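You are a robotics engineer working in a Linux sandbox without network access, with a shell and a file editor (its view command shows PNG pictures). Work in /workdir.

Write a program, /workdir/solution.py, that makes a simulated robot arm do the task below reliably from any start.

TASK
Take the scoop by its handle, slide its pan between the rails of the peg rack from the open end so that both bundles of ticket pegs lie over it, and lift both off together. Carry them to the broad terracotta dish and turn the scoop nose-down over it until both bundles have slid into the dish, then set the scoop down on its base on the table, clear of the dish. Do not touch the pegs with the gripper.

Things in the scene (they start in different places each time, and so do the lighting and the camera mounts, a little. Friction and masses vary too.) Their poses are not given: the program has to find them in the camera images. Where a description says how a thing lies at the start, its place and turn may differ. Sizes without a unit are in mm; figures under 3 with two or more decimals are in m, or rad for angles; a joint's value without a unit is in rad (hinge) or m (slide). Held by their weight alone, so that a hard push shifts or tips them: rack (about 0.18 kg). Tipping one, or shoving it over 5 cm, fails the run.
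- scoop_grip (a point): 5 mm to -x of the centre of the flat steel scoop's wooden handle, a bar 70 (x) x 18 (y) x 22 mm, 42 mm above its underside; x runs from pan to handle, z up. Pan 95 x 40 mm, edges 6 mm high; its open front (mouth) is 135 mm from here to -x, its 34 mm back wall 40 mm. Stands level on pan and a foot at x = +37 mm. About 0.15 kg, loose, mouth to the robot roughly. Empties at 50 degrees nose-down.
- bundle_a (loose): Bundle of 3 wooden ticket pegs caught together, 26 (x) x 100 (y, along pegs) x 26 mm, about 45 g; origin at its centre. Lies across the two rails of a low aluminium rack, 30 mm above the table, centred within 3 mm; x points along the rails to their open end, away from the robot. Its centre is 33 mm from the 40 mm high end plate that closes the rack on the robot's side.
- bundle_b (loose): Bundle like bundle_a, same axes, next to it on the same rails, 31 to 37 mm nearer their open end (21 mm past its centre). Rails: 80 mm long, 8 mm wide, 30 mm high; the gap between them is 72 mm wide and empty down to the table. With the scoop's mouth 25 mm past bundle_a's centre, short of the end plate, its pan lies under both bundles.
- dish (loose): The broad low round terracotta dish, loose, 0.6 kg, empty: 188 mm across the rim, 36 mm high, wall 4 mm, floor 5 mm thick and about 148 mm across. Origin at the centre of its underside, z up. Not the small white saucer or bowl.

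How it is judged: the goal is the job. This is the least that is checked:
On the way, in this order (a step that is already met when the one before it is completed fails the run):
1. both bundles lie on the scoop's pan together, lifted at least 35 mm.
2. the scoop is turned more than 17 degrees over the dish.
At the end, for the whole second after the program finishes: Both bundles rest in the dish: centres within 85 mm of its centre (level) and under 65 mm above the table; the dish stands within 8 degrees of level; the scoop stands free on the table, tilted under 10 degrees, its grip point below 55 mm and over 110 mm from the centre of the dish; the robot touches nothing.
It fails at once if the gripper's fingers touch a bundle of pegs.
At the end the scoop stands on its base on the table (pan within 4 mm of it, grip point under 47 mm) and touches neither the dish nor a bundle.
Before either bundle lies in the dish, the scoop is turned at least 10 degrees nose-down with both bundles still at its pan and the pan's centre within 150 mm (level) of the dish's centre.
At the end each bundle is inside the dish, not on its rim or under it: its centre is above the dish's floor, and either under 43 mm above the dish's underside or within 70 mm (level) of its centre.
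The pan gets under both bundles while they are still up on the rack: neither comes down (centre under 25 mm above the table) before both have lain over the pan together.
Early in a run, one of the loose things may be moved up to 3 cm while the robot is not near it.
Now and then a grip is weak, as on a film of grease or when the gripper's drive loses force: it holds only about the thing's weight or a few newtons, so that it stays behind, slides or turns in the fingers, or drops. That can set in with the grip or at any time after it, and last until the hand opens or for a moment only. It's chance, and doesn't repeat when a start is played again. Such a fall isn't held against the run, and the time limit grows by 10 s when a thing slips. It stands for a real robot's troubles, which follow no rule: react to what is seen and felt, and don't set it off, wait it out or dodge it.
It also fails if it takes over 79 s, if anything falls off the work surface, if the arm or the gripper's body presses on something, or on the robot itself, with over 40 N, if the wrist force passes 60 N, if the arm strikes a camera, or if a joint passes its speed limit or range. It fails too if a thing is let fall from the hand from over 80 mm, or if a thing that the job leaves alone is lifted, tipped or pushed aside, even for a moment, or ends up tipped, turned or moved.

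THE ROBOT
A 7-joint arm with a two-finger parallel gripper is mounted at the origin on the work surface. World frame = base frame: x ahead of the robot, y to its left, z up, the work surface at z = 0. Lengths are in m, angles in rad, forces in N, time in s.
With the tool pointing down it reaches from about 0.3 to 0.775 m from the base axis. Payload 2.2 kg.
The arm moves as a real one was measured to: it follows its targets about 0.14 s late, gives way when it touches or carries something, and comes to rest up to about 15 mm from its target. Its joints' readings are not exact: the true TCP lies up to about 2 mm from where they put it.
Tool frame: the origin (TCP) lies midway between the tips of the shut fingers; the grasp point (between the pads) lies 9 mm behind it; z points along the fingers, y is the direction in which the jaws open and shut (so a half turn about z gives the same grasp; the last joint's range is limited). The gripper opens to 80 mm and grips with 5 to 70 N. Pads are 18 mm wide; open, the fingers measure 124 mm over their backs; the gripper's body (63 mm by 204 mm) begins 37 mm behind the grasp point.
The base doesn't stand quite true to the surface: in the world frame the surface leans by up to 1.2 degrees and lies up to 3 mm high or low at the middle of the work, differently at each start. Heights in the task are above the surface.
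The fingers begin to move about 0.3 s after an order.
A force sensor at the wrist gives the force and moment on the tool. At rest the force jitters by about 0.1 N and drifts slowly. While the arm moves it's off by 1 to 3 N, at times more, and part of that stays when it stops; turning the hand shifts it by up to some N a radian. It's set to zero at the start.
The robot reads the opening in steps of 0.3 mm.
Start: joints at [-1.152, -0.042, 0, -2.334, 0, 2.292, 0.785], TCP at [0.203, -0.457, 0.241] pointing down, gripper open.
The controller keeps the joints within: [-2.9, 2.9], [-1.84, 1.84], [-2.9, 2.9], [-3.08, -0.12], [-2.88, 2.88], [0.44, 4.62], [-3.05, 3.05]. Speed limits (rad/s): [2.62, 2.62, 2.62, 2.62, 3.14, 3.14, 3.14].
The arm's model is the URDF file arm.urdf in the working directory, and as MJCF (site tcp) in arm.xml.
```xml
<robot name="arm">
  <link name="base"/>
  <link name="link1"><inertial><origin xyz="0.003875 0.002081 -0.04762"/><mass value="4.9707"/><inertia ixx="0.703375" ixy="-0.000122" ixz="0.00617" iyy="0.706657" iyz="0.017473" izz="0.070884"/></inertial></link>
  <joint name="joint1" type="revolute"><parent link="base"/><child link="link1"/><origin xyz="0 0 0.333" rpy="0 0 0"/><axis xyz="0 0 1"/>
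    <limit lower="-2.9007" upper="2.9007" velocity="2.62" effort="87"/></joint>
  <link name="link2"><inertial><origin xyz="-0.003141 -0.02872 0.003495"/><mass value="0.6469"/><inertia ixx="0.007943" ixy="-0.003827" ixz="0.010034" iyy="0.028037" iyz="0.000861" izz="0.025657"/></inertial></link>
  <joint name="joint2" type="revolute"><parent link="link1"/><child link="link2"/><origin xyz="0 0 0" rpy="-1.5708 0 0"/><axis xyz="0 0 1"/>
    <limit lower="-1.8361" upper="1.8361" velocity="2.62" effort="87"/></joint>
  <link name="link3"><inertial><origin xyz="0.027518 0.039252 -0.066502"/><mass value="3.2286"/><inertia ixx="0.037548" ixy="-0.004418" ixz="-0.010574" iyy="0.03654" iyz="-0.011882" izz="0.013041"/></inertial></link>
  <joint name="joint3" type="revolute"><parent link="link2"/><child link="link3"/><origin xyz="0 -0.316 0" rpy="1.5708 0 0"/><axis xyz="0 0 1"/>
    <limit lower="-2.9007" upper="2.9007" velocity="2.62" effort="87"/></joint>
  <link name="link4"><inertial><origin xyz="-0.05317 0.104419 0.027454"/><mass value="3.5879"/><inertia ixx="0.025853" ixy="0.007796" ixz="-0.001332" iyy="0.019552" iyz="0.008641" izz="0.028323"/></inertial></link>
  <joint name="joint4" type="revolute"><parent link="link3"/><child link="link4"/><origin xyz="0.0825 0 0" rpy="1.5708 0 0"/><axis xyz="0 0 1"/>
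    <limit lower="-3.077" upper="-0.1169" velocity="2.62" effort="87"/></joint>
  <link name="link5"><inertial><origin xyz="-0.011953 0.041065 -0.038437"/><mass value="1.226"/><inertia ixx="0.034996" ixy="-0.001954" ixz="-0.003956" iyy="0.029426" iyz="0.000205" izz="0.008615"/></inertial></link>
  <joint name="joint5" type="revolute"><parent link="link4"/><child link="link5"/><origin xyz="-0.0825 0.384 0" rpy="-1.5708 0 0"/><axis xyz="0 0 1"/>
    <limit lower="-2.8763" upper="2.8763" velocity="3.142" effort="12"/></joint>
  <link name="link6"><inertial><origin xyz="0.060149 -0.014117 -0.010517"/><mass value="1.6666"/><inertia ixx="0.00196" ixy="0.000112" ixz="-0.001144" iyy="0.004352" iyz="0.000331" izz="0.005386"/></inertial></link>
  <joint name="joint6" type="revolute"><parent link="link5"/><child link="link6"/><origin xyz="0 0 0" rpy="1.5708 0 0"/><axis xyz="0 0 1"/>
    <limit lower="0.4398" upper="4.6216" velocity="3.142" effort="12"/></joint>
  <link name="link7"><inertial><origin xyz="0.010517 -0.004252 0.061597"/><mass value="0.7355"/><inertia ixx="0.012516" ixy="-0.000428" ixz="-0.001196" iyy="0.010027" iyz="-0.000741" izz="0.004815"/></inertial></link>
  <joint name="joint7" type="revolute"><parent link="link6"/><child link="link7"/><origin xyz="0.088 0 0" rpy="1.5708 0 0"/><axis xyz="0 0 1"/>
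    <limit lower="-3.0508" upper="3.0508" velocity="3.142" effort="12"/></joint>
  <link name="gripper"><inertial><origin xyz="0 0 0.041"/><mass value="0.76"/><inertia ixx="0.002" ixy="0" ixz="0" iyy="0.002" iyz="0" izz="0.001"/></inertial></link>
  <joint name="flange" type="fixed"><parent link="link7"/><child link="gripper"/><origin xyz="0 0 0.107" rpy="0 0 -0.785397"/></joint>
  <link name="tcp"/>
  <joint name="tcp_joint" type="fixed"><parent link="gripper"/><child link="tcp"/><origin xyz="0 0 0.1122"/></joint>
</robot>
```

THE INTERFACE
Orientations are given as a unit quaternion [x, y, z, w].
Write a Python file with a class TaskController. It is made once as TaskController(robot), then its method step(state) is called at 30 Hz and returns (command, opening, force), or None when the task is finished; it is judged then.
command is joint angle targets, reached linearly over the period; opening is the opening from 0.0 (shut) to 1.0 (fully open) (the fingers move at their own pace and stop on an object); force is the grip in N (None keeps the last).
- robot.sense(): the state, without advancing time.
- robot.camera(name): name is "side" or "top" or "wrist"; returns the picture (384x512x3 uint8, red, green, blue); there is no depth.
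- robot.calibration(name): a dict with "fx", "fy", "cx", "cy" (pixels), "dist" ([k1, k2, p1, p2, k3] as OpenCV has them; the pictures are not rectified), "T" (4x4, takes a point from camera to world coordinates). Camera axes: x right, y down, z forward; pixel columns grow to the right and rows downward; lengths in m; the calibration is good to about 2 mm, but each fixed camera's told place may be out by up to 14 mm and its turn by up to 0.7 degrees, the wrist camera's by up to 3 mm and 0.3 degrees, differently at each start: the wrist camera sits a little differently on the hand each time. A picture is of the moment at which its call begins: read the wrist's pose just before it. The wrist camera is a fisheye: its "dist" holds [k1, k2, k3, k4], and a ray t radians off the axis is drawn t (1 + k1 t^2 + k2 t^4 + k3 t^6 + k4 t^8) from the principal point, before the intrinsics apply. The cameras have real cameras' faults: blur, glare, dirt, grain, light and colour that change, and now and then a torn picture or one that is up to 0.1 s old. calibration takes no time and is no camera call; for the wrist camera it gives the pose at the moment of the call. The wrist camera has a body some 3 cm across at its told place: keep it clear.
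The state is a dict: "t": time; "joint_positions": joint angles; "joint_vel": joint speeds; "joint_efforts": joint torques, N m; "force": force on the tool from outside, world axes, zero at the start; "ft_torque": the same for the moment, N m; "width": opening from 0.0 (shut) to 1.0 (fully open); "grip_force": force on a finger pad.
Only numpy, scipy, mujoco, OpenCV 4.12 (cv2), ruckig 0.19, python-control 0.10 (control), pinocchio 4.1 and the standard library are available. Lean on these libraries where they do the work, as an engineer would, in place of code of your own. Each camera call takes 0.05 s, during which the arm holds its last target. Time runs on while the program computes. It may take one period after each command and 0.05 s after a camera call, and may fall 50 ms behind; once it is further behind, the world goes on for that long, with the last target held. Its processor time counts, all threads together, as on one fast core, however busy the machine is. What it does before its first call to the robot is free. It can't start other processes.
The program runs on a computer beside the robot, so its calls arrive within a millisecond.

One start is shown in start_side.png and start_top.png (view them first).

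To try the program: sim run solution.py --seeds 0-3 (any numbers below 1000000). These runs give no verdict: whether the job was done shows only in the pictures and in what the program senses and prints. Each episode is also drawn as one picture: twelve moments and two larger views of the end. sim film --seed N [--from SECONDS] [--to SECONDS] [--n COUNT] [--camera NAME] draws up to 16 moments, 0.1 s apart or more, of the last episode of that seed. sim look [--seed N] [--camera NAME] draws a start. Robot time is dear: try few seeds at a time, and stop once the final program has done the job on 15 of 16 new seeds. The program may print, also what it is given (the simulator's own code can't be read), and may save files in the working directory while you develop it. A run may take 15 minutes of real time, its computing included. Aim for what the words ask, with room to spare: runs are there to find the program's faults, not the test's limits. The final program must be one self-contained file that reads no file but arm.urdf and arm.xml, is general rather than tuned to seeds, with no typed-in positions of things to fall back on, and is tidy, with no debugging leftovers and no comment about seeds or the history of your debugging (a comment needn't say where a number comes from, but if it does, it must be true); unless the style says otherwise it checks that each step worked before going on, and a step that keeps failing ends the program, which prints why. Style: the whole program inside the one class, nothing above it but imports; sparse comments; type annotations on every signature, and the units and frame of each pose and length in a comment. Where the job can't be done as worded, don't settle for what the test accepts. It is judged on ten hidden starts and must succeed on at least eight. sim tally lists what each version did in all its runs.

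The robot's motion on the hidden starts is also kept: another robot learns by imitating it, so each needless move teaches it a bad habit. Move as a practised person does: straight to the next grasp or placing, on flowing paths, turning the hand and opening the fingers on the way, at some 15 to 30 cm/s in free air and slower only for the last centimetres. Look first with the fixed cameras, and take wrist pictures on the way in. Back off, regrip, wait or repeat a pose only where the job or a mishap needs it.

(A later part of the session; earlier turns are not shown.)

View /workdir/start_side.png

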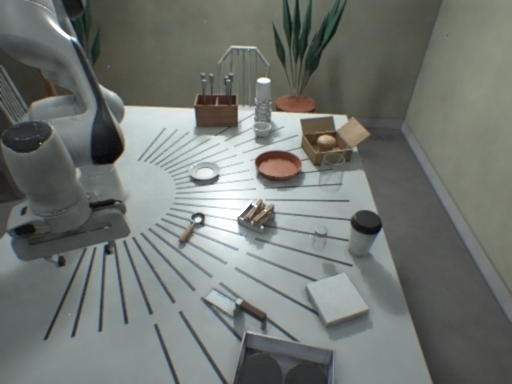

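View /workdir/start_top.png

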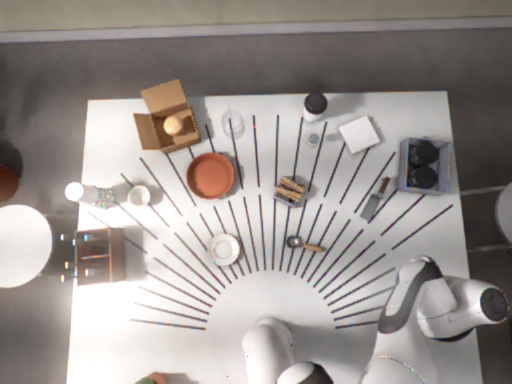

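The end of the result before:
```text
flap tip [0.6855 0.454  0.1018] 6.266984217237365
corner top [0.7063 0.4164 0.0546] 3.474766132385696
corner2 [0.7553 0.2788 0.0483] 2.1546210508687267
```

```bash
cd /workdir; cp solution.py v1.py; python - <<'E'
s=open('solution.py').read()
def between(a,b,new):
    global s
    i=s.index(a); j=s.index(b,i) if b else len(s); s=s[:i]+new+s[j:]
s=s.replace("from typing import Any, Callable, Generator, NamedTuple","from typing import Any, Generator, NamedTuple")
between("    class Failure","    class View",'''    class Failure(Exception):
        """The job cannot go on."""

    class Slip(Exception):
        """The scoop has moved in the fingers or left them, or the grip has lost its force."""

    class Bump(Exception):
        """The hand or the scoop has run into something."""

''')
between("    LEAN = ","    def step(",'''    LEAN = np.radians(12)  # the hand leans over the pan, with the wrist camera on that side
    OPEN = 0.65
    GRIP = 60.0  # N
    GRIP_HEIGHT = 0.042  # m, grip point over the scoop's underside
    CARRY_HEIGHT = 0.125  # m, scoop's underside over the table
    MOUTH = np.array([-0.135, 0, -0.042])  # m, scoop frame
    HAND_ROW = 240  # the hand fills wrist pictures below this pixel row

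    # Boxes [low corner, high corner] in m, in the scoop frame and the rack frame.
    PAN = np.array([[[-135, -20, -42], [-40, 20, -40]], [[-135, -20, -42], [-40, -18, -36]],
                    [[-135, 18, -42], [-40, 20, -36]], [[-40, -20, -42], [-38, 20, -8]],
                    [[-38, -9, -11], [-27, 9, 10]]]) / 1000
    HANDLE = np.array([[[-27, -8, -10], [40, 8, 10]]]) / 1000
    RACK = np.array([[[-33, 36, 0], [52, 44, 30]], [[-33, -44, 0], [52, -36, 30]],
                     [[-39, -44, 0], [-33, 44, 40]]]) / 1000
    BUNDLES = np.array([[[-12, -48, 33], [12, 48, 51]], [[21, -48, 35], [46, 48, 53]]]) / 1000

    CELL = 0.004  # m, cell of the plan maps
    YAWS = np.radians(np.arange(-90, 91, 6))
    HEIGHTS = np.arange(-0.016, 0.0161, 0.004)  # m, world z that the table may have

    def __init__(self, robot: Any) -> None:
        cv2.setNumThreads(1)
        self.robot = robot
        self.model = mujoco.MjModel.from_xml_path("arm.xml")
        self.data = mujoco.MjData(self.model)
        self.random = np.random.default_rng(0)
        self.tcp = self._frame([0, 0, 0, 0, self.LEAN, 0]) @ np.diag([-1.0, 1, -1, 1])  # hand frame
        self.tcp[:3, 3] = 0.009 * self.tcp[:3, 2]
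        self.kernels = {yaw: self._kernels(yaw) for yaw in self.YAWS}
        self.job = self._job()
        self.state: dict = {}
        self.strokes: list[TaskController.Stroke] = []
        self.opening, self.force = 1.0, self.GRIP
        self.trim = np.zeros(7)  # N m, integral term
        self.usual_force = np.zeros(3)  # N, world frame
        self.extra_lead = self.next_look = self.last_time = 0.0
        self.hold = np.eye(4)  # scoop frame in the hand frame
        self.holding = self.firm = self.wary = False
        self.doubts = 0
        self.stage = "empty"  # then "loaded", then "poured" or "spilt"

''')
between("    def step(","    # ---- Motion ----",'''    def step(self, state: dict) -> tuple[np.ndarray, float, float] | None:
        self.state = state
        mishap = self._feel()
        try:
            self.job.throw(mishap) if mishap else next(self.job)
        except StopIteration:
            return None
        except self.Failure as failure:
            print(f"Stopped at {state['t']:.1f} s: {failure}")
            return None
        return self._servo(), self.opening, self.force

    def _feel(self) -> Exception | None:
        jolt = self.state["force"] - self.usual_force
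        self.usual_force += 0.08 * jolt
        if self.holding and self.state["width"] < 0.12:
            return self.Slip("the scoop has left the fingers")
        if self.holding and self.firm and self.state["grip_force"] < 0.3 * self.GRIP:
            self.firm = False
            return self.Slip("the grip has lost its force")
        if self.wary and np.linalg.norm(jolt) > 8:
            return self.Bump("the way into the rack is blocked")
        return None

    # ---- The job ----

    def _job(self) -> Steps:
        self.joints = self.command = np.array(self.state["joint_positions"])
        self.origin = np.append(self._pose(self._hand()), 0.0)  # hand pose and elbow swivel
        self.origin[3] = self.origin[3] % (2 * np.pi) - 2 * np.pi
        self.goal = self.origin.copy()
        candidates = self._survey()
        yield
        for self.scoop in candidates:
            if (yield from self._approach_scoop()):
                break
        else:
            raise self.Failure("the wrist camera does not find the scoop")
        self.home = None
        for _ in range(5):
            try:
                if not self.holding:
                    yield from self._grasp()
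                if self.stage == "empty":
                    yield from self._enter_rack()
                    yield from self._lift_bundles()
                if self.stage == "loaded":
                    yield from self._pour()
                yield from self._put_back()
                break
            except (self.Slip, self.Bump) as mishap:
                print(f"At {self._now():.1f} s {mishap}")
                if (yield from self._recover(mishap)):
                    break
        else:
            raise self.Failure("too many mishaps")
        if self.stage != "poured":
            raise self.Failure("the bundles are not both in the dish, and the scoop cannot lift them off the table")

    def _approach_scoop(self) -> Steps:
        """Brings the open hand over the handle. Returns whether the wrist camera sees the scoop there."""
        def hover() -> np.ndarray:
            return self.scoop + [0, 0, 0.10, 0, 0, 0]

        self.opening, self.force = self.OPEN, self.GRIP
        self._forget_sightings(self.scoop[:2] - [0.06, 0])
        distance = np.linalg.norm((hover() - self.goal[:6])[:3])
        turned = self._move([hover()], speed=0.5, spin=1.8, only_turn=True)
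        end = self._move([hover()], speed=np.clip(distance / (turned - self._now() - 0.3), 0.1, 0.3))
        yield from self._wait(max(end - 1.1, turned - 0.85))
        while self._now() < end - 0.6 or not self._agreed(2):
            if self._now() > end + 1.2:
                return False
            yield from self._sight_scoop()
            self._steer(hover(), end)
        return True

    def _grasp(self) -> Steps:
        end = self._move([self.scoop], speed=0.12, start=self._end() - 0.55)
        while self._now() < end - 0.6:
            yield from self._sight_scoop()
            self._steer(self.scoop, end)
        yield from self._wait(self._end() - 0.45)
        self.opening, self.force = 0.0, self.GRIP
        deadline = self._now() + 1.2
        while self.state["grip_force"] < 0.6 * self.GRIP and self._now() < deadline:
            yield
        yield
        if self.home is None:
            self.home = self.scoop.copy()
        self.hold = self._frame(self._pose(np.linalg.inv(self._hand()) @ self._frame(self.scoop)) * [1, 0, 1, 0, 1, 0])
        if not 0.18 < self.state["width"] < 0.28 or self.state["grip_force"] < 0.6 * self.GRIP:
            raise self.Slip("the fingers have no firm hold of the handle")
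        self.holding, self.firm, self.doubts = True, True, 0

    def _at_rack(self, x: float, z: float, pitch: float) -> np.ndarray:
        """Hand pose with the mouth at x, z (m, rack frame) and the scoop pitch degrees nose-down."""
        return self._hand_for(self._frame(self.rack), x, z, pitch)

    def _enter_rack(self) -> Steps:
        def hover() -> np.ndarray:
            return self._at_rack(np.clip(0.59 - np.hypot(*self.rack[:2]), -0.02, 0.05), self.CARRY_HEIGHT, 0)

        if self._in_rack():
            yield from self._watch(self._move([self._at_rack(-0.023, 0.008, 3)], speed=0.06) - 0.2)
            return
        self._forget_sightings(self.rack[:2] + [0.04, 0])
        end = self._rise(self.CARRY_HEIGHT)
        end = self._move([hover()], speed=0.24, start=end - 0.55)
        while self._now() < end - 0.6 or not self._agreed(3):
            if self._now() > end + 2.5:
                yield from self._put_back()
                raise self.Failure("the wrist camera does not find the loaded rack")
            yield from self._sight_rack()
            self._steer(hover(), end)
        # Going in nose-down keeps the handle high and near, so little room is needed behind a far rack.
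        steep = np.interp(np.hypot(*self.rack[:2]), [0.47, 0.58], [20, 45])
        path = [(0.056, 0.082, 0.55 * steep), (0.067, 0.042, 0.9 * steep), (0.063, 0.014, steep),
                (0.044, 0.006, 0.85 * steep), (0.022, 0.006, 0.52 * steep), (0, 0.006, 0.28 * steep),
                (-0.023, 0.008, 3)]
        end = self._move([self._at_rack(*point) for point in path], speed=0.13, spin=0.8, start=end - 0.45)
        self.wary = True
        yield from self._watch(end - 0.15)
        self.wary = False

    def _lift_bundles(self) -> Steps:
        end = self._move([self._at_rack(-0.022, 0.028, -1), self._at_rack(-0.020, 0.05, -3)], speed=0.09)
        yield from self._watch(end - 0.55)
        self.stage = "loaded"
        end = self._move([self._at_rack(-0.028, self.CARRY_HEIGHT + 0.005, -2)], speed=0.18, start=end - 0.45)
        yield from self._watch(end - 0.6)

    def _pour(self) -> Steps:
        def over_dish(x: float, z: float, pitch: float) -> np.ndarray:
            # Mouth x m beyond the dish's centre as seen from the base, z m over the table; pitch in degrees.
            yaw = np.arctan2(self.dish[1], self.dish[0])
            return self._hand_for(self._frame([*self.dish, self.rack[2], yaw, 0, 0]), x, z, pitch)

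        def near() -> float:
            return min(0.01, 0.66 - np.hypot(*self.dish))

        self._forget_sightings(self.dish)
        end = self._move([over_dish(near(), self.CARRY_HEIGHT, 0)], speed=0.21, spin=0.8, ramp=0.4,
                         start=self._end() - 0.5)
        loads = []
        while self._now() < end - 0.7 or not self._agreed(2):
            if self._now() > end + 2:
                raise self.Failure("the wrist camera does not find the dish")
            view = yield from self._look()
            loads.append(self._bundles_on_pan(view))
            if len(loads) > 1 and max(loads[-2:]) < 2:
                raise self.Slip("the pan does not carry both bundles")
            self._sight_dish(view)
            self._steer(over_dish(near(), self.CARRY_HEIGHT, 0), end)
        path = [(min(near() + 0.04, 0.016), 0.085, 13), (0.022, 0.058, 24), (0.028, 0.048, 38), (0.03, 0.05, 52)]
        end = self._move([over_dish(*point) for point in path], speed=0.15, spin=0.7, start=end - 0.55)
        yield from self._watch(end - 0.5)
        if self._bundles_on_pan((yield from self._look())):
            yield from self._watch(self._move([over_dish(0.035, 0.06, 66)], speed=0.1, spin=0.7, start=end) + 0.3)
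            if self._bundles_on_pan((yield from self._look())):
                raise self.Failure("a bundle does not slide off the pan")
        self.stage = "poured"
        end = self._move([over_dish(min(near() + 0.04, 0.02), self.CARRY_HEIGHT, 36)], speed=0.2, spin=0.8,
                         start=self._end() - 0.15)
        yield from self._watch(end - 0.5)

    def _put_back(self) -> Steps:
        counts = yield from self._lay_down(self.home)
        if self.stage == "poured" and counts and max(counts) < 2:
            self.stage = "spilt"
        self.scoop = self.home.copy()
        self._forget_sightings(self.scoop[:2])
        end = self._move([self.goal[:6] + [0, 0, 0.07, 0, 0, 0]], speed=0.2)
        while self._now() < end - 0.2 or not self.sightings:
            if self._now() > end + 1:
                raise self.Failure("the scoop does not stand on its base")
            yield from self._sight_scoop(search=False)
        yield from self._wait(end)

    def _lay_down(self, place: np.ndarray) -> Steps:
        """Stands the scoop at the pose place and lets go. Returns the bundle counts seen in the dish."""
        ground = self._frame(place) @ self._frame([*self.MOUTH, 0, 0, 0])
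        counts = []

        def hand(z: float, pitch: float) -> np.ndarray:
            # Level hand that has the mouth z m above its place and the scoop pitch degrees nose-down.
            return np.append(self._hand_for(ground, 0, z, pitch)[:3], place[3:])

        def droop() -> float:
            return np.degrees(self._pose(self.hold)[4])

        if np.linalg.norm(self._mouth()[:2] - ground[:2, 3]) > 0.075:
            end = self._rise(self.CARRY_HEIGHT)
            end = self._move([hand(self.CARRY_HEIGHT, droop())], speed=0.28, spin=0.8, start=end - 0.45)
            while self._now() < end - 0.8:
                view = yield from self._look()
                if 0.1 < np.linalg.norm(view.camera["T"][:2, 3] - self.dish) < 0.25:
                    counts.append(self._bundles_in_dish(view))
            yield from self._watch(end - 0.55)
            if droop() > 4:
                yield from self._wait(end)
                yield from self._measure_hold()
        if droop() > 4:
            # A scoop that has turned in the fingers is stood on its mouth and pivoted flat.
            self.holding = False
            if self._mouth()[2] > ground[2, 3] + 0.02:
                yield from self._wait(self._move([hand(0, droop())], speed=0.14) - 0.3)
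            self.force = 0.25 * self.GRIP
            slope = np.degrees(self._pose(self._hand() @ self.hold)[4])
            arc = [hand(0, share * slope) for share in (0.7, 0.35, 0)]
            yield from self._wait(self._move(arc, speed=0.08) - 0.15)
        else:
            end = self._move([hand(0.008, 0)], speed=0.2, start=self._end() - 0.5)
            end = self._move([hand(-0.001, 0)], speed=0.035, start=end - 0.35)
            yield from self._watch(end - 0.3)
        self.holding, self.opening = False, self.OPEN
        deadline = self._now() + 2
        while self.state["width"] < 0.35:
            if self._now() > deadline:
                raise self.Failure("the fingers do not open")
            yield
        return counts

    def _recover(self, mishap: Exception) -> Steps:
        """Gets ready to go on with the job after a mishap. Returns whether nothing is left to do."""
        self.holding = self.wary = False
        yield from self._wait(self._halt())
        if self.state["width"] > 0.12:
            yield from self._measure_hold()
        if self.state["width"] < 0.12:
            return (yield from self._find_dropped_scoop())
        if isinstance(mishap, self.Bump):
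            self.holding = True
            if self._in_rack():
                self._move([self._at_rack(0.065, 0.015, 30)], speed=0.08)
            self._rise(self.CARRY_HEIGHT)
            return False
        if self._in_rack():
            self.stage, place = "empty", self._pose(self._frame(self.rack) @ self._frame([0.12, 0, self.GRIP_HEIGHT, 0, 0, 0]))
        else:
            if self.stage == "loaded" and self._bundles_on_pan((yield from self._look())) < 2:
                yield from self._wait(self._rise(self.CARRY_HEIGHT))
                yield from self._take_stock()
            if self.stage != "empty":
                self.holding, self.doubts = True, 0
                return False
            place = self.home
        yield from self._lay_down(place)
        self.scoop = place.copy()
        self._forget_sightings(place[:2])
        for _ in range(2):
            yield from self._sight_scoop(search=False)
        return False

    def _take_stock(self) -> Steps:
        """Finds out where the bundles have gone from the pan."""
        if np.linalg.norm(self._mouth()[:2] - self.dish) < 0.15:
            self.stage = "poured"
            return
        self._forget_sightings(self.rack[:2])
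        for _ in range(3):
            yield from self._sight_rack()
        self.stage = "empty" if self._agreed(2) else "spilt"

    def _find_dropped_scoop(self) -> Steps:
        """Gets the hand over the fallen scoop. Returns whether it may stay where it is."""
        self.opening = self.OPEN
        below = self._pose(self._hand())
        yield from self._wait(self._move([np.array([*below[:2], max(below[2], 0.16), below[3], 0, 0])], speed=0.2))
        if self.stage == "loaded":
            yield from self._take_stock()
        view = yield from self._look()
        grid = self._grid(below[:2] - [0.03, 0], 0.27, 0.27)
        found, _ = self._best(self._scoop_scores(view, grid, self.YAWS), grid, self.YAWS, self._near(grid, below, 0.14))
        self.scoop = np.array([*found[:2], self.scoop[2], found[2], 0, 0])
        yield
        if self.stage == "spilt":
            return True
        if not (yield from self._approach_scoop()):
            raise self.Failure("the fallen scoop does not stand on its base, and cannot be taken up again")
        ends = self._apply(self._frame(self.scoop), np.linspace(self.MOUTH, [0.04, 0, 0], 8))  # m, world frame
        if self.stage == "poured" and np.linalg.norm(ends[:, :2] - self.dish, axis=1).min() > 0.13:
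            yield from self._wait(self._end())
            return True
        return False

    def _hand_for(self, place: np.ndarray, x: float, z: float, pitch: float) -> np.ndarray:
        """Hand pose with the mouth at (x, 0, z) m in the frame place, pitch degrees nose-down."""
        scoop = place @ self._frame([x, 0, z, 0, np.radians(pitch), 0]) @ self._frame([*-self.MOUTH, 0, 0, 0])
        return self._pose(scoop @ np.linalg.inv(self.hold))

    def _mouth(self) -> np.ndarray:
        """The held scoop's mouth in m, world frame."""
        return self._apply(self._hand() @ self.hold, self.MOUTH)

    def _in_rack(self) -> bool:
        x, y, z = self._apply(np.linalg.inv(self._frame(self.rack)), self._mouth())  # m, rack frame
        return -0.04 < x < 0.055 and abs(y) < 0.03 and z < 0.024

    def _rise(self, height: float) -> float:
        """Lifts the mouth straight up to height (m, world z), unless it is bound there. Returns the end time."""
        missing = height - self._apply(self._frame(self.goal) @ self.hold, self.MOUTH)[2]
        if missing > 0.02:
            self._move([self.goal[:6] + [0, 0, missing, 0, 0, 0]], speed=0.24, start=self._end() - 0.2)
        return self._end()

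''')
between("    def _watch(","    def _planned(",'''    def _watch(self, until: float) -> Steps:
        while self._now() < until:
            if self.next_look <= self._now() < until - 0.1:
                yield from self._look()
            yield

    def _move(self, poses: list[np.ndarray], speed: float, spin: float = 1.2, start: float = 0.0,
              ramp: float = 0.3, only_turn: bool = False) -> float:
        """Adds a stroke through the hand poses; strokes that overlap in time blend. Returns its end."""
        poses = np.array(poses)
        # The elbow swings out where the last joint alone would run out of range.
        twist = poses[:, 3] - np.arctan2(poses[:, 1], poses[:, 0])
        points = np.vstack([self.goal, np.column_stack([poses, np.clip(1.7 * (twist - 0.35), 0, 1.1)])])
        if only_turn:
            points[:, :3] = self.goal[:3]
        legs, swing = np.abs(np.diff(points, axis=0)), np.abs(np.diff(np.arctan2(points[:, 1], points[:, 0])))
        times = np.max([np.linalg.norm(legs[:, :3], axis=1) / speed, legs[:, 3:6].max(1) / spin,
                        (swing + legs[:, 6]) / 0.7], 0)
        knots = np.append(0, np.cumsum(times + 1e-3))
        request, timing = ruckig.InputParameter(1), ruckig.Trajectory(1)
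        request.current_position, request.target_position = [0.0], [knots[-1]]
        request.max_velocity, request.max_acceleration, request.max_jerk = [1.0], [1 / ramp], [2 / ramp**2]
        ruckig.Ruckig(1).calculate(request, timing)
        start = max(start, self._now() + self.LEAD)
        self.strokes.append(self.Stroke(start, timing, CubicSpline(knots, points - self.goal, bc_type="natural")))
        self.goal = points[-1]
        return start + timing.duration

    def _steer(self, pose: np.ndarray, end: float) -> None:
        """Bends the motion under way towards a corrected hand pose, by the time end if it can."""
        change = pose - self.goal[:6]
        size = max(np.linalg.norm(change[:3]), 0.2 * np.abs(change[3:]).max())
        if size > 0.0015:
            speed = min(size / max(end - self._now() - 0.5, 0.1), 0.08)
            self._move([pose], speed, spin=5 * speed, ramp=0.25)

    def _halt(self) -> float:
        """Replaces all strokes by a short braking one. Returns its end."""
        start, duration = self._now() + self.LEAD, 0.25
        origin = self._planned(start)
        run_out = (self._planned(start + 0.01) - origin) / 0.01 * duration / 2
        request, timing = ruckig.InputParameter(1), ruckig.Trajectory(1)
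        request.control_interface = ruckig.ControlInterface.Velocity
        request.current_position, request.current_velocity, request.target_velocity = [0.0], [2 / duration], [0.0]
        request.max_acceleration, request.max_jerk = [2 / duration**2], [1e5]
        ruckig.Ruckig(1).calculate(request, timing)
        self.origin, self.goal = origin, origin + run_out
        self.strokes = [self.Stroke(start, timing, CubicSpline([0, 1], [np.zeros(7), run_out]))]
        return start + duration

''')
s=s.replace('''        for start, timing, path in self.strokes:
            plan += path(timing.at_time(np.clip(time - start, 0, timing.duration))[0][0])
''','''        for start, timing, path in self.strokes:
            plan += path(timing.at_time(min(max(time - start, 0), timing.duration))[0][0])
''').replace('''        now, span = self._now(), 0.04
''','''        now, span = self._now(), 0.04
        while self.strokes and self.strokes[0].start + self.strokes[0].timing.duration < now:
            _, timing, path = self.strokes.pop(0)
            self.origin = self.origin + path(timing.at_time(timing.duration)[0][0])
''').replace("[2.4] * 3","[2.25] * 3")
between("    def _look(","    @staticmethod\n    def _project",'''    def _look(self) -> Steps:
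        """Returns a wrist picture, having checked on it that a held scoop is still in place."""
        yield from self._wait(self.next_look)
        # The target stands still during the picture, so it is sent half that time ahead.
        self.extra_lead = 0.025
        try:
            yield
        finally:
            self.extra_lead, self.next_look = 0.0, self._now() + 0.19
        view = self._picture("wrist")
        if self.holding:
            self._check_hold(view)
        return view

''')
s=s.replace("self.HAND_ROW + 12","self.HAND_ROW").replace("self.HAND_ROW - 6","self.HAND_ROW - 18").replace("self.HAND_ROW + 20","self.HAND_ROW + 8")
between("    def _dish_scores","    @staticmethod\n    def _near",'''    def _wood(self, plan: np.ndarray) -> np.ndarray:
        return np.clip((plan[..., 0] - plan[..., 2]) / 0.4, 0, 1) * (1 - self._terracotta(plan))

    def _yaws(self, around: float, degrees: float) -> np.ndarray:
        return self.YAWS[np.abs(self.YAWS - around) < np.radians(degrees)]

    def _dish_scores(self, view: View, grid: np.ndarray) -> np.ndarray:
        return self._filter(self._terracotta(self._plan_map(view, grid, 0.034)), self.kernels[0.0]["dish"])[None]

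    def _rack_scores(self, view: View, grid: np.ndarray, yaws: np.ndarray) -> np.ndarray:
        wood = self._wood(cv2.GaussianBlur(self._plan_map(view, grid, 0.048), (0, 0), 1))
        return np.array([self._filter(wood, self.kernels[yaw]["pegs"]) for yaw in yaws])

    def _scoop_scores(self, view: View, grid: np.ndarray, yaws: np.ndarray) -> np.ndarray:
        high = self._plan_map(view, grid, 0.046)
        table = cv2.medianBlur(np.clip(128 + 40 * high.mean(-1), 0, 255).astype(np.uint8), 41)
        dark = np.clip((table.astype(np.float32) - 128) / 40 - high.mean(-1), 0, 1)
        wood = dark * (0.5 + np.clip(cv2.GaussianBlur(high[..., 0] - high[..., 1], (0, 0), 0.8) / 0.3, 0, 1))
        low = cv2.morphologyEx(self._plan_map(view, grid, 0.003).mean(-1), cv2.MORPH_CLOSE, np.ones((3, 3)))
        scores = []
        for kernels in map(self.kernels.get, yaws):
            around = np.max([self._filter(wood, kernels[name]) for name in ("left", "right", "behind")], 0)
            pan = np.minimum(np.abs(self._filter(low, kernels["pan"])), 0.4)
            scores.append(self._filter(wood, kernels["handle"]) - around + pan)
        return np.array(scores)

    @staticmethod
    def _best(scores: np.ndarray, grid: np.ndarray, yaws: np.ndarray | list,
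              allowed: np.ndarray) -> tuple[np.ndarray, float]:
        """World x, y (m) and yaw (rad) of the highest score, and that score."""
        turn, row, column = np.unravel_index(np.where(allowed, scores, -np.inf).argmax(), scores.shape)
        return np.append(grid[row, column], yaws[turn]), scores[turn, row, column]

''')
between("    def _survey","    # ---- Fine",'''    def _survey(self) -> list[np.ndarray]:
        """Finds dish and rack roughly with the fixed cameras. Returns likely scoop poses, best first."""
        top, side = self._picture("top", 2), self._picture("side")
        grid, yaws = self._grid([0.53, 0], 0.29, 0.55), self._yaws(0, 31)  # m, world frame: the arm's reach
        free = self._near(grid, [0, 0], 0.775) & ~self._near(grid, [0, 0], 0.36) & (np.abs(grid[..., 1]) < 0.49)
        dish, dish_score = self._best(self._dish_scores(top, grid), grid, [0], free)
        free &= ~self._near(grid, dish, 0.14)
        rack, rack_score = self._best(self._rack_scores(top, grid, yaws), grid, yaws, free)
        if dish_score < 0.3 or rack_score < 0.08:
            raise self.Failure("the top camera does not find the dish and the rack")
        self.dish = dish[:2]  # m, world x and y
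        self.rack = np.array([*rack[:2], 0, rack[2], 0, 0])
        free &= ~self._near(grid, rack, 0.11)
        pans = [grid - 0.09 * np.array([np.cos(yaw), np.sin(yaw)]) for yaw in yaws]
        free = np.array([free & ~self._near(pan, dish, 0.14) & ~self._near(pan, rack, 0.08) for pan in pans])
        # The two cameras disagree by up to a few cm, so the side's votes are spread that far.
        spread = cv2.getStructuringElement(cv2.MORPH_ELLIPSE, (15, 15))
        votes = np.array([cv2.dilate(scores, spread) for scores in self._scoop_scores(side, grid, yaws)])
        votes += self._scoop_scores(top, grid, yaws)
        candidates = []
        self.dbgS = [dish_score, rack_score]
        for _ in range(4):
            scoop, sc = self._best(votes, grid, yaws, free)
            self.dbgS.append(sc)
            candidates.append(np.array([*scoop[:2], self.GRIP_HEIGHT, scoop[2], 0, 0]))
            free &= ~self._near(grid, scoop, 0.07)
        return candidates

''')
between("    def _stripes(","    @staticmethod\n    def _depth",'''    def _forget_sightings(self, centre: np.ndarray) -> None:
        """Starts measuring a thing afresh; centre (m, world x and y) is where the table's height matters."""
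        self.sightings: list[np.ndarray] = []
        self.markings: list[np.ndarray] = []
        grid = self._grid(centre, 0.09, 0.16)
        points = grid[np.abs(grid[..., 1] - centre[1]) > 0.07]
        self.layers = np.array([np.column_stack([points, np.full(len(points), z)]) for z in self.HEIGHTS])

    def _agreed(self, count: int) -> bool:
        """Whether there are count sightings, and two of the last three lie within 7 mm."""
        pairs = itertools.combinations(self.sightings[-3:], 2)
        return len(self.sightings) >= count and any(np.linalg.norm((a - b)[:2]) < 0.007 for a, b in pairs)

    def _table_height(self, view: View, expected: float) -> float:
        """World z (m) at which the table's markings coincide in this and the earlier pictures."""
        grey = cv2.GaussianBlur(view.log[..., 1], (0, 0), 0.8)
        marks = np.clip(cv2.morphologyEx(grey, cv2.MORPH_BLACKHAT, np.ones((13, 13))) - 0.1, 0, 0.6)
        marks[self.HAND_ROW - 18:] = 0
        if self.holding:
            corners = self._apply(view.hand @ self.hold, np.array(list(itertools.product(*self._bounds(self.PAN).T))))
            cv2.fillConvexPoly(marks, cv2.convexHull(self._project(view.camera, corners).astype(np.int32)), 0)
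        samples = cv2.remap(marks, self._project(view.camera, self.layers), None, cv2.INTER_LINEAR)
        samples -= samples.mean(1, keepdims=True)
        self.markings.append(samples / (np.linalg.norm(samples, axis=1, keepdims=True) + 1e-6))
        agreement = -600 * (self.HEIGHTS - expected)**2
        for one, other in itertools.combinations(self.markings[-8:], 2):
            agreement += np.maximum((one * other).sum(1), 0)**3
        fine = np.linspace(-0.012, 0.012, 97)
        return fine[CubicSpline(self.HEIGHTS, agreement)(fine).argmax()]

    @staticmethod
    def _bounds(boxes: np.ndarray) -> np.ndarray:
        """One box, 4 mm wider all round, that holds all the boxes."""
        return np.array([boxes[:, 0].min(0) - 0.004, boxes[:, 1].max(0) + 0.004])

''')
between("    def _edges(","    @staticmethod\n    def _apply",'''    def _edges(self, eye: np.ndarray, metal: np.ndarray, wood: np.ndarray) -> tuple[np.ndarray, ...]:
        """A model's visible edge points (m, its own frame), points just outside them, and which are wood."""
        rim, rim_outside = self._outline(np.concatenate([metal, wood]), eye)
        grain, grain_outside = self._outline(wood, eye)
        shown = self._depth(eye, grain, metal) > 0.97
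        points = np.concatenate([rim, grain[shown]])
        return points, np.concatenate([rim_outside, grain_outside[shown]]), np.arange(len(points)) >= len(rim)

    def _pixels(self, camera: dict, points: np.ndarray, outside: np.ndarray) -> tuple[np.ndarray, np.ndarray]:
        """Pixels of edge points, and the outward unit normals there."""
        pixels = self._project(camera, points)
        normals = self._project(camera, outside) - pixels
        return pixels, normals / (np.linalg.norm(normals, axis=-1, keepdims=True) + 1e-9)

    def _hidden(self, view: View, points: np.ndarray) -> np.ndarray:
        """Which of the points (m, world frame) lie behind the held scoop."""
        if self.state["width"] < 0.12 or self.opening > 0:
            return np.zeros(len(points), bool)
        to_scoop = np.linalg.inv(view.hand @ self.hold)
        eye = self._apply(to_scoop, view.camera["T"][:3, 3])
        return np.isfinite(self._depth(eye, self._apply(to_scoop, points), self.PAN + [[-0.004], [0.004]]))

''')
between("    def _gradients(",None,'''    def _gradients(self, view: View, blur: float = 1.3) -> np.ndarray:
        """Per pixel: x and y slope of brightness, then of blue over red."""
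        log = view.log[:self.HAND_ROW + 8]
        planes = [cv2.GaussianBlur(plane, (0, 0), blur) for plane in (log[..., 1], log[..., 2] - log[..., 0])]
        return cv2.merge([cv2.Sobel(plane, -1, dx, 1 - dx, scale=blur / 8) for plane in planes for dx in (1, 0)])

    @staticmethod
    def _edge_score(gradients: np.ndarray, pixels: np.ndarray, normals: np.ndarray, wooden: np.ndarray) -> np.ndarray:
        """For each row of pixels, how well the picture's edges lie on them, at most 1."""
        samples = cv2.remap(gradients, pixels, None, cv2.INTER_LINEAR)
        bright, tint = (samples[..., k] * normals[..., 0] + samples[..., k + 1] * normals[..., 1] for k in (0, 2))
        slope = np.where(wooden, 2 * tint, np.maximum(bright, -0.6 * bright))
        return (slope / (np.abs(slope) + 0.08)).mean(1)

    def _fit(self, view: View, pose: np.ndarray, spread: list[float], metal: np.ndarray,
             wood: np.ndarray) -> tuple[np.ndarray, float]:
        """Moves a model by about spread (per pose entry) until its edges lie on the picture's."""
        frame = self._frame(pose)
        points, outside, wooden = self._edges(self._apply(np.linalg.inv(frame), view.camera["T"][:3, 3]), metal, wood)
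        pixels, normals = self._pixels(view.camera, self._apply(frame, points), self._apply(frame, outside))
        keep = (pixels[:, 1] > 3) & (pixels[:, 1] < self.HAND_ROW)
        if metal is self.RACK:
            keep &= ~self._hidden(view, self._apply(frame, points))
        if keep.sum() < 30:
            return pose, 0.0
        points, pixels, normals, wooden = points[keep], pixels[keep], normals[keep], wooden[keep]
        slopes = 1e3 * np.array([self._project(view.camera, self._apply(self._frame(pose + nudge), points)) - pixels
                                 for nudge in 1e-3 * np.eye(6)])
        gradients, best, spread = self._gradients(view), np.zeros(6), np.array(spread)
        for count in (400, 160, 120, 80):
            trials = best + spread * self.random.standard_normal((count, 6))
            trials[0] = best
            moved = pixels + np.einsum("hk,kpc->hpc", trials.astype(np.float32), slopes)
            scores = self._edge_score(gradients, moved, normals, wooden)
            best, spread = trials[scores.argmax()], 0.45 * spread
        return pose + best, scores.max()

    def _sight_scoop(self, search: bool = True) -> Steps:
        view = yield from self._look()
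        found, score = self.scoop[[0, 1, 3]], 1.0
        if search and view.hand[2, 3] > 0.125:
            grid = self._grid(self.scoop[:2] - 0.04 * self._frame(self.scoop)[:2, 0], 0.17, 0.14)
            yaws = self._yaws(self.scoop[3], 7 if self.sightings else 16)
            scores = self._scoop_scores(view, grid, yaws)
            found, score = self._best(scores, grid, yaws, self._near(grid, self.scoop, 0.07))
            yield
        if search:
            self.scoop[2] = self._table_height(view, 0.0) + self.GRIP_HEIGHT
        pose = np.array([*found[:2], self.scoop[2], found[2], 0, 0])
        pose, fit = self._fit(view, pose, [0.004, 0.003, 0, 0.05, 0, 0], self.PAN, self.HANDLE)
        self.dbg = "scoop", found, score, pose, fit
        if score > 0.3 and fit > 0.33:
            self.sightings.append(pose)
            self.scoop[[0, 1, 3]] = np.median(self.sightings[-3:], 0)[[0, 1, 3]]

    def _sight_rack(self) -> Steps:
        view = yield from self._look()
        eye = view.camera["T"][:3, 3]
        if np.linalg.norm(eye[:2] - self.rack[:2]) > 0.25 or eye[2] < 0.15:
            return
        yield
        self.rack[2] = self._table_height(view, 0.5 * (self.home[2] - self.GRIP_HEIGHT))
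        found, score = self.rack[[0, 1, 3]], 1.0
        across = self._apply(self._frame(self.rack), np.linspace([0.017, -0.05, 0.045], [0.017, 0.05, 0.045], 11))
        if not self.sightings or self._hidden(view, across).mean() < 0.15:
            grid, yaws = self._grid(self.rack[:2] + [0.015, 0], 0.14, 0.15), self._yaws(self.rack[3], 19)
            found, score = self._best(self._rack_scores(view, grid, yaws), grid, yaws, self._near(grid, self.rack, 0.07))
            yield
        pose = np.array([*found[:2], self.rack[2], found[2], 0, 0])
        pose, fit = self._fit(view, pose, [0.005, 0.005, 0, 0.08, 0, 0], self.RACK, self.BUNDLES)
        self.dbg = "rack", found, score, pose, fit
        if score > 0.17 and fit > 0.3:
            self.sightings.append(pose)
            self.rack[[0, 1, 3]] = np.median(self.sightings[-4:], 0)[[0, 1, 3]]

    def _sight_dish(self, view: View) -> None:
        if np.linalg.norm(view.camera["T"][:2, 3] - self.dish) > 0.27:
            return
        grid = self._grid(self.dish, 0.19, 0.19)
        found, score = self._best(self._dish_scores(view, grid), grid, [0], self._near(grid, self.dish, 0.07))
        self.dbg = "dish", found, score
        if score > 0.3:
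            self.sightings.append(found[:2])
            self.dish = np.median(self.sightings[-3:], 0)

    def _bundles_on_pan(self, view: View) -> int:
        """Counts bundles by the length of wood colour along the pan, against the steel of its back wall."""
        def warmth(start: list[float], end: list[float], count: int) -> np.ndarray:
            # start, end: m, scoop frame
            points = np.linspace(start, end, count)[:, None] + np.linspace([0, -0.01, 0], [0, 0.01, 0], 7)
            pixels = self._project(view.camera, self._apply(view.hand @ self.hold, points))
            colours = cv2.remap(view.log, pixels, None, cv2.INTER_LINEAR)
            return (colours[..., 0] - colours[..., 2]).mean(1)

        steel = np.median(warmth([-0.04, 0, -0.03], [-0.04, 0, -0.012], 6))
        length = 0.002 * np.sum(warmth([-0.126, 0, -0.026], [-0.054, 0, -0.026], 37) > steel + 0.17)  # m
        self.dbg2 = "pan", length
        return int(length > 0.012) + int(length > 0.04)

    def _bundles_in_dish(self, view: View) -> int:
        """Counts bundles by the area of wood colour inside the dish."""
        grid = self._grid(self.dish, 0.18, 0.18)
        plan = cv2.GaussianBlur(self._plan_map(view, grid, 0.025), (0, 0), 0.7)
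        area = self.CELL**2 * np.sum((self._wood(plan) > 0.4) & self._near(grid, self.dish, 0.085))  # m^2
        self.dbg2 = "indish", area
        return int(area > 0.001) + int(area > 0.0035)

    # ---- The scoop in the hand ----

    def _in_hand(self, view: View) -> View:
        """The same picture with the camera placed in the hand frame."""
        return view._replace(camera=dict(view.camera, T=np.linalg.inv(view.hand) @ view.camera["T"]))

    def _hold_scores(self, view: View) -> np.ndarray:
        """Edge scores of self.holds: the scoop turned about the pads and slid between them."""
        if self.holds is None:
            camera = self._in_hand(view).camera
            edges = self._outline(self.PAN, camera["T"][:3, 3])
            turns = [self._frame([0, 0, 0, 0, pitch, 0]) for pitch in np.radians(np.arange(-9, 85, 3))]
            self.holds = np.array([turn for turn in turns for _ in range(len(self.SLIDES))])
            self.holds[:, :3, 3] = np.concatenate([self._apply(turn, self.SLIDES) for turn in turns])
            self.hold_edges = self._pixels(camera, *(np.einsum("hij,pj->hpi", self.holds[:, :3, :3], points[::2])
                                                     + self.holds[:, None, :3, 3] for points in edges))
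        return self._edge_score(self._gradients(view, 1.8), *self.hold_edges, np.zeros(1, bool))

    def _check_hold(self, view: View) -> None:
        scores = self._hold_scores(view)
        shift = np.linalg.norm(((self.holds - self.hold) @ np.append(self.MOUTH, 1))[:, :3], axis=1)
        lead = scores[shift > 0.011].max() - scores[shift <= 0.011].max()
        self.dbg3 = "hold", lead, scores.max(), self._pose(self.holds[scores.argmax()])[[0, 2, 4]]
        self.doubts = self.doubts + 1 if lead > 0.04 else 0
        if self.doubts > 1 or lead > 0.2:
            raise self.Slip("the scoop has turned in the fingers")

    def _measure_hold(self) -> Steps:
        holding, self.holding = self.holding, False
        views = [(yield from self._look()), (yield from self._look())]
        pose = self._pose(self.holds[sum(map(self._hold_scores, views)).argmax()] if True else 0)
        yield
        pose, _ = self._fit(self._in_hand(views[1]), pose, [0.002, 0, 0.002, 0, 0.015, 0], self.PAN, self.HANDLE)
        self.hold, self.holding, self.doubts = self._frame(pose), holding, 0
''')
s=s.replace("pose = self._pose(self.holds[sum(map(self._hold_scores, views)).argmax()] if True else 0)","best = sum(map(self._hold_scores, views)).argmax()").replace("self._in_hand(views[1]), pose,","self._in_hand(views[1]), self._pose(self.holds[best]),\n                           ")
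s=s.replace("        self.holding = self.firm","        self.holds: np.ndarray | None = None\n        self.holding = self.firm")
s=s.replace("\n    def __init__","""    # m, scoop frame: how far the scoop may have slid between the pads
    SLIDES = np.array([[x, 0, z] for x in range(-28, 13, 4) for z in range(-12, 5, 4)]) / 1000

    def __init__""").replace("import os\n","")
open('solution.py','w').write(s)
E
cat > off2.py <<'E'
from off import *
import sys
for f in sorted(glob.glob('data/s0_*')):
    d=pickle.load(open(f,'rb')); r=Fake(d); c=TC(r); c.state=r.st=d['st']; t=time.process_time(); C=c._survey(); print(np.round(c.dbgS,2),*[x[[0,1,3]].round(2) for x in C],round(time.process_time()-t,2))
for f in sorted(glob.glob('data/r_*')):
    d=pickle.load(open(f,'rb')); c=TC(None); c.dish=d['dish']; print(f[-8:]); out=[]; T=[]
    for p in d['pics']:
        if p[3]!='wrist' or '_pick' in p[4] or p[2]['width']>.3: continue
        v=view(c,p); c.hold=p[5]; c.doubts=0; t=time.process_time()
        try: c._check_hold(v)
        except c.Slip: pass
        T.append(time.process_time()-t)
        c._bundles_on_pan(v); s=f"{p[2]['t']:.1f}:{c.dbg3[1]:.2f}/{c.dbg2[1]*1000:.0f}"
        if '_put_back' in p[4] and .1<np.linalg.norm(p[1]['T'][:2,3]-c.dish)<.25: c._bundles_in_dish(v); s+=f'/D{c.dbg2[1]*1e4:.0f}'
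        out.append(s)
    print(*out,T[0],np.median(T))
E
OMP_NUM_THREADS=1 python off2.py
```

```text
[0.9  0.35 1.94 1.04 0.95 0.88] [ 0.57 -0.26 -0.21] [ 0.69 -0.28 -0.1 ] [ 0.59 -0.32 -0.21] [ 0.66 -0.36 -0.52] 0.37
[0.86 0.3  0.86 0.81 0.79 0.76] [ 0.54  0.32 -0.1 ] [0.37 0.11 0.  ] [0.37 0.19 0.42] [ 0.59  0.44 -0.1 ] 0.38
[0.91 0.41 1.69 1.03 0.93 0.73] [ 0.61 -0.26 -0.21] [ 0.68 -0.29 -0.21] [0.39 0.11 0.1 ] [ 0.72 -0.19  0.52] 0.37
[0.86 0.51 2.38 0.84 0.8  0.78] [0.57 0.21 0.  ] [0.37 0.11 0.  ] [ 0.71 -0.17 -0.21] [ 0.37 -0.16 -0.52] 0.36
[0.88 0.46 2.21 0.85 0.85 0.84] [ 0.62 -0.3   0.31] [ 0.71 -0.3   0.1 ] [0.58 0.23 0.  ] [0.38 0.1  0.1 ] 0.37
[0.83 0.52 2.18 0.98 0.91 0.86] [0.6 0.3 0. ] [0.37 0.16 0.1 ] [ 0.36  0.49 -0.42] [0.63 0.45 0.42] 0.38
[0.79 0.39 1.65 0.98 0.88 0.85] [0.52 0.36 0.31] [0.38 0.15 0.21] [0.65 0.37 0.42] [0.57 0.41 0.52] 0.38
[0.85 0.36 2.08 1.01 0.79 0.78] [ 0.48 -0.36 -0.31] [ 0.54 -0.4  -0.42] [ 0.59 -0.35 -0.1 ] [0.37 0.13 0.42] 0.39
[0.85 0.45 1.57 0.81 0.78 0.74] [0.49 0.22 0.42] [0.43 0.18 0.1 ] [0.59 0.24 0.21] [0.37 0.11 0.  ] 0.39
[0.89 0.4  1.92 1.01 0.82 0.72] [ 0.45 -0.36 -0.1 ] [ 0.56 -0.4  -0.42] [ 0.37  0.1  -0.1 ] [ 0.56 -0.32 -0.1 ] 0.39
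[0.89 0.39 1.57 0.91 0.86 0.75] [ 0.55 -0.33  0.  ] [0.61 0.44 0.31] [ 0.65 -0.36 -0.31] [0.61 0.35 0.  ] 0.39
[0.81 0.35 1.81 0.86 0.81 0.78] [ 0.55  0.23 -0.1 ] [0.35 0.15 0.21] [ 0.36  0.49 -0.52] [ 0.61 -0.25  0.  ] 0.39
[0.85 0.49 1.04 0.93 0.8  0.77] [ 0.61  0.14 -0.21] [0.39 0.12 0.  ] [ 0.36  0.04 -0.42] [ 0.72 -0.2   0.1 ] 0.36
[0.78 0.39 1.15 0.77 0.67 0.63] [ 0.58 -0.36  0.1 ] [ 0.69 -0.35  0.21] [0.36 0.06 0.  ] [ 0.37  0.49 -0.42] 0.35
[0.86 0.37 2.55 1.02 0.91 0.84] [ 0.48 -0.15  0.31] [ 0.56 -0.16  0.1 ] [ 0.6  -0.1   0.21] [ 0.54 -0.23 -0.52] 0.34
[0.85 0.4  1.88 0.96 0.82 0.79] [ 0.52 -0.16  0.1 ] [ 0.63 -0.17  0.  ] [ 0.54  0.23 -0.52] [ 0.56 -0.22 -0.52] 0.34
[0.86 0.37 1.89 1.06 0.93 0.79] [0.64 0.3  0.31] [0.7  0.33 0.31] [ 0.7  -0.21  0.42] [ 0.34  0.49 -0.52] 0.34
[0.88 0.46 1.89 1.16 0.81 0.75] [ 0.55 -0.31 -0.31] [ 0.64 -0.36 -0.31] [0.39 0.12 0.1 ] [0.59 0.46 0.1 ] 0.34
[0.88 0.47 2.01 0.82 0.71 0.68] [ 0.58 -0.23 -0.21] [ 0.68 -0.28 -0.42] [0.43 0.39 0.31] [ 0.7 -0.2  0.1] 0.34
[0.82 0.51 2.   0.96 0.9  0.87] [ 0.63 -0.25  0.21] [ 0.71 -0.28 -0.21] [0.41 0.12 0.1 ] [0.41 0.2  0.52] 0.34
8127.pkl
5.8:0.01/0 6.1:0.06/0 6.3:-0.01/0 6.6:-0.02/0 6.8:-0.01/0 7.1:-0.01/0 7.3:-0.00/0 7.6:-0.01/0 7.8:-0.01/0 8.1:-0.02/0 8.3:-0.02/0 8.6:0.00/0 8.8:-0.00/0 9.1:-0.06/2 9.3:-0.04/34 9.6:0.00/54 9.8:0.01/64 10.1:0.01/58 10.3:0.01/58 10.6:0.00/58 10.8:-0.00/58 11.1:-0.01/58 11.3:-0.02/58 11.6:0.00/58 11.8:-0.02/58 12.1:-0.02/60 12.3:-0.01/60 12.6:0.00/60 12.8:0.01/58 13.1:-0.01/58 13.3:-0.01/36 13.6:-0.02/0 13.8:0.01/0 14.1:0.01/0 14.3:0.00/0 14.6:0.00/0 14.8:0.01/0 15.1:-0.00/0 15.3:-0.01/0 15.6:-0.01/0 15.8:-0.04/0 16.1:-0.04/0/D61 16.3:-0.02/0/D59 16.6:-0.03/0 16.8:-0.02/0 17.1:-0.03/0 17.3:-0.03/0 17.6:-0.03/0 17.8:-0.03/0 18.1:-0.02/0 18.3:-0.01/0 18.6:0.01/0 0.028643337000000102 0.003038013000001172
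7134.pkl
5.0:-0.03/0 5.2:-0.02/0 5.5:-0.06/0 5.7:-0.06/0 6.0:-0.04/0 6.2:-0.03/0 6.5:-0.05/0 6.7:-0.07/0 7.0:-0.03/0 7.2:-0.04/0 7.5:-0.03/0 7.7:-0.01/0 8.0:-0.03/0 8.2:-0.03/0 8.5:0.05/0 8.7:-0.00/2 9.0:-0.05/16 9.2:-0.03/34 9.5:0.02/60 9.7:0.01/62 10.0:-0.01/58 10.2:0.00/58 10.5:-0.01/56 10.7:-0.01/58 11.0:0.01/60 11.2:-0.02/60 11.5:-0.01/56 11.7:-0.01/58 12.0:-0.00/58 12.2:-0.01/58 12.5:0.01/60 12.7:0.02/56 13.0:0.00/56 13.2:0.03/46 13.5:-0.00/0 13.7:-0.06/0 14.0:-0.03/0 14.2:0.00/0 14.5:-0.00/0 14.7:-0.02/0 15.0:-0.01/0 15.2:-0.02/0 15.5:-0.03/0 15.7:-0.06/0 16.0:-0.05/0/D57 16.2:-0.04/0/D59 16.5:-0.03/0/D62 16.7:-0.02/0 17.0:-0.04/0 17.2:-0.05/0 17.5:-0.06/0 17.7:-0.05/0 18.0:-0.07/0 18.2:-0.05/0 18.5:-0.02/0 18.7:-0.01/0 19.0:-0.04/0 0.04589022399999898 0.0042275329999998945
2871.pkl
5.4:-0.03/0 5.7:0.01/0 5.9:0.00/0 6.2:-0.01/0 6.4:0.01/0 6.7:-0.02/0 6.9:0.01/0 7.2:-0.02/0 7.4:0.00/0 7.7:-0.00/0 7.9:-0.00/0 8.2:-0.01/0 8.4:-0.01/0 8.7:-0.01/6 8.9:-0.02/32 9.2:-0.00/56 9.4:0.00/64 9.7:-0.00/58 9.9:0.03/58 10.2:-0.01/58 10.4:-0.01/58 10.7:-0.01/58 10.9:-0.02/58 11.2:-0.00/58 11.4:-0.01/58 11.7:-0.01/58 11.9:-0.01/58 12.2:-0.01/58 12.4:-0.01/46 12.7:-0.03/0 12.9:-0.03/0 13.2:0.00/0 13.4:-0.00/0 13.7:-0.01/0 13.9:-0.00/0 14.2:-0.03/0 14.4:-0.02/0 14.7:-0.03/0 14.9:-0.03/0 15.2:-0.02/0/D59 15.4:0.01/0/D66 15.7:-0.01/0 15.9:-0.01/0 16.2:-0.01/0 16.4:0.00/0 16.7:-0.02/0 16.9:0.01/0 17.2:-0.01/0 0.04523178300000019 0.004233063500000966
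8914.pkl
5.3:0.00/0 5.6:0.02/0 5.8:-0.03/0 6.1:-0.02/0 6.3:-0.03/0 6.6:-0.02/0 6.8:-0.01/0 7.1:0.01/0 7.3:-0.01/0 7.6:-0.04/0 7.8:-0.01/0 8.1:0.00/0 8.3:0.01/0 8.6:0.01/2 8.8:0.04/32 9.1:0.04/52 9.3:0.02/58 9.6:0.01/54 9.8:0.01/50 10.1:0.05/50 10.3:-0.00/50 10.6:-0.01/50 10.8:0.02/50 11.1:0.01/52 11.3:0.01/54 11.6:0.03/56 11.8:0.05/56 12.1:0.04/56 12.3:0.03/54 12.6:0.02/52 12.8:0.02/42 13.1:-0.03/0 13.3:0.00/0 13.6:-0.01/0 13.8:-0.00/0 14.1:-0.01/0 14.3:-0.01/0 14.6:-0.01/0 14.8:-0.02/0 15.1:0.01/0 15.3:0.00/0 15.6:0.01/0 15.8:-0.02/0/D54 16.1:-0.02/0/D55 16.3:-0.02/0 16.6:-0.03/0 16.8:-0.03/0 17.1:-0.01/0 17.3:-0.01/0 17.6:-0.00/0 17.8:0.02/0 18.1:0.01/0 0.04450285299999912 0.004078999500000791
2626.pkl
5.3:0.01/0 5.6:-0.00/0 5.8:-0.03/0 6.1:-0.05/0 6.3:-0.04/0 6.6:-0.02/0 6.8:-0.01/0 7.1:-0.04/0 7.3:-0.03/0 7.6:-0.02/0 7.8:-0.02/0 8.1:-0.01/0 8.3:-0.02/0 8.6:-0.01/0 8.8:0.01/2 9.1:0.01/34 9.3:0.09/54 9.6:0.07/62 9.8:0.05/56 10.1:0.01/54 10.3:-0.01/54 10.6:-0.02/54 10.8:-0.01/54 11.1:-0.02/54 11.3:-0.01/54 11.6:0.00/52 11.8:0.01/52 12.1:0.02/52 12.3:0.01/52 12.6:0.00/52 12.8:-0.01/52 13.1:0.01/32 13.3:0.03/0 13.6:0.03/0 13.8:-0.01/0 14.1:0.00/0 14.3:0.01/0 14.6:-0.01/0 14.8:-0.00/0 15.1:0.02/0 15.3:0.02/0 15.6:0.00/0 15.8:-0.04/0/D53 16.1:0.00/0/D55 16.3:-0.01/0 16.6:-0.03/0 16.8:0.00/0 17.1:-0.04/0 17.3:-0.05/0 17.6:-0.05/0 17.8:-0.03/0 18.1:-0.00/0 18.3:0.00/0 0.045829758 0.004149619999999743
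2736.pkl
5.0:-0.03/0 5.2:-0.03/0 5.5:-0.03/0 5.7:-0.06/0 6.0:-0.03/0 6.2:-0.03/0 6.5:-0.04/0 6.7:-0.05/0 7.0:-0.03/0 7.2:-0.02/0 7.5:-0.02/0 7.7:-0.02/0 8.0:-0.04/0 8.2:-0.04/0 8.5:-0.01/12 8.7:-0.01/30 9.0:0.03/58 9.2:0.06/58 9.5:0.03/56 9.7:-0.02/52 10.0:-0.00/52 10.2:-0.02/54 10.5:-0.02/56 10.7:-0.02/54 11.0:-0.01/54 11.2:0.02/56 11.5:-0.01/54 11.7:0.03/52 12.0:-0.00/56 12.2:0.01/58 12.5:0.02/54 12.7:0.00/54 13.0:0.01/52 13.2:0.02/44 13.5:-0.01/0 13.7:-0.04/0 14.0:-0.03/0 14.2:-0.06/2 14.5:-0.05/2 14.7:-0.03/0 15.0:-0.02/0 15.2:-0.03/0 15.5:-0.03/0 15.7:-0.04/0 16.0:-0.03/0/D45 16.2:-0.04/0/D44 16.5:-0.07/0/D42 16.7:-0.05/0 17.0:-0.02/0 17.2:-0.04/0 17.5:-0.03/0 17.7:-0.03/0 18.0:-0.04/0 18.2:-0.03/0 18.5:-0.04/0 18.7:-0.03/0 0.04500091699999942 0.003986523500000061
```

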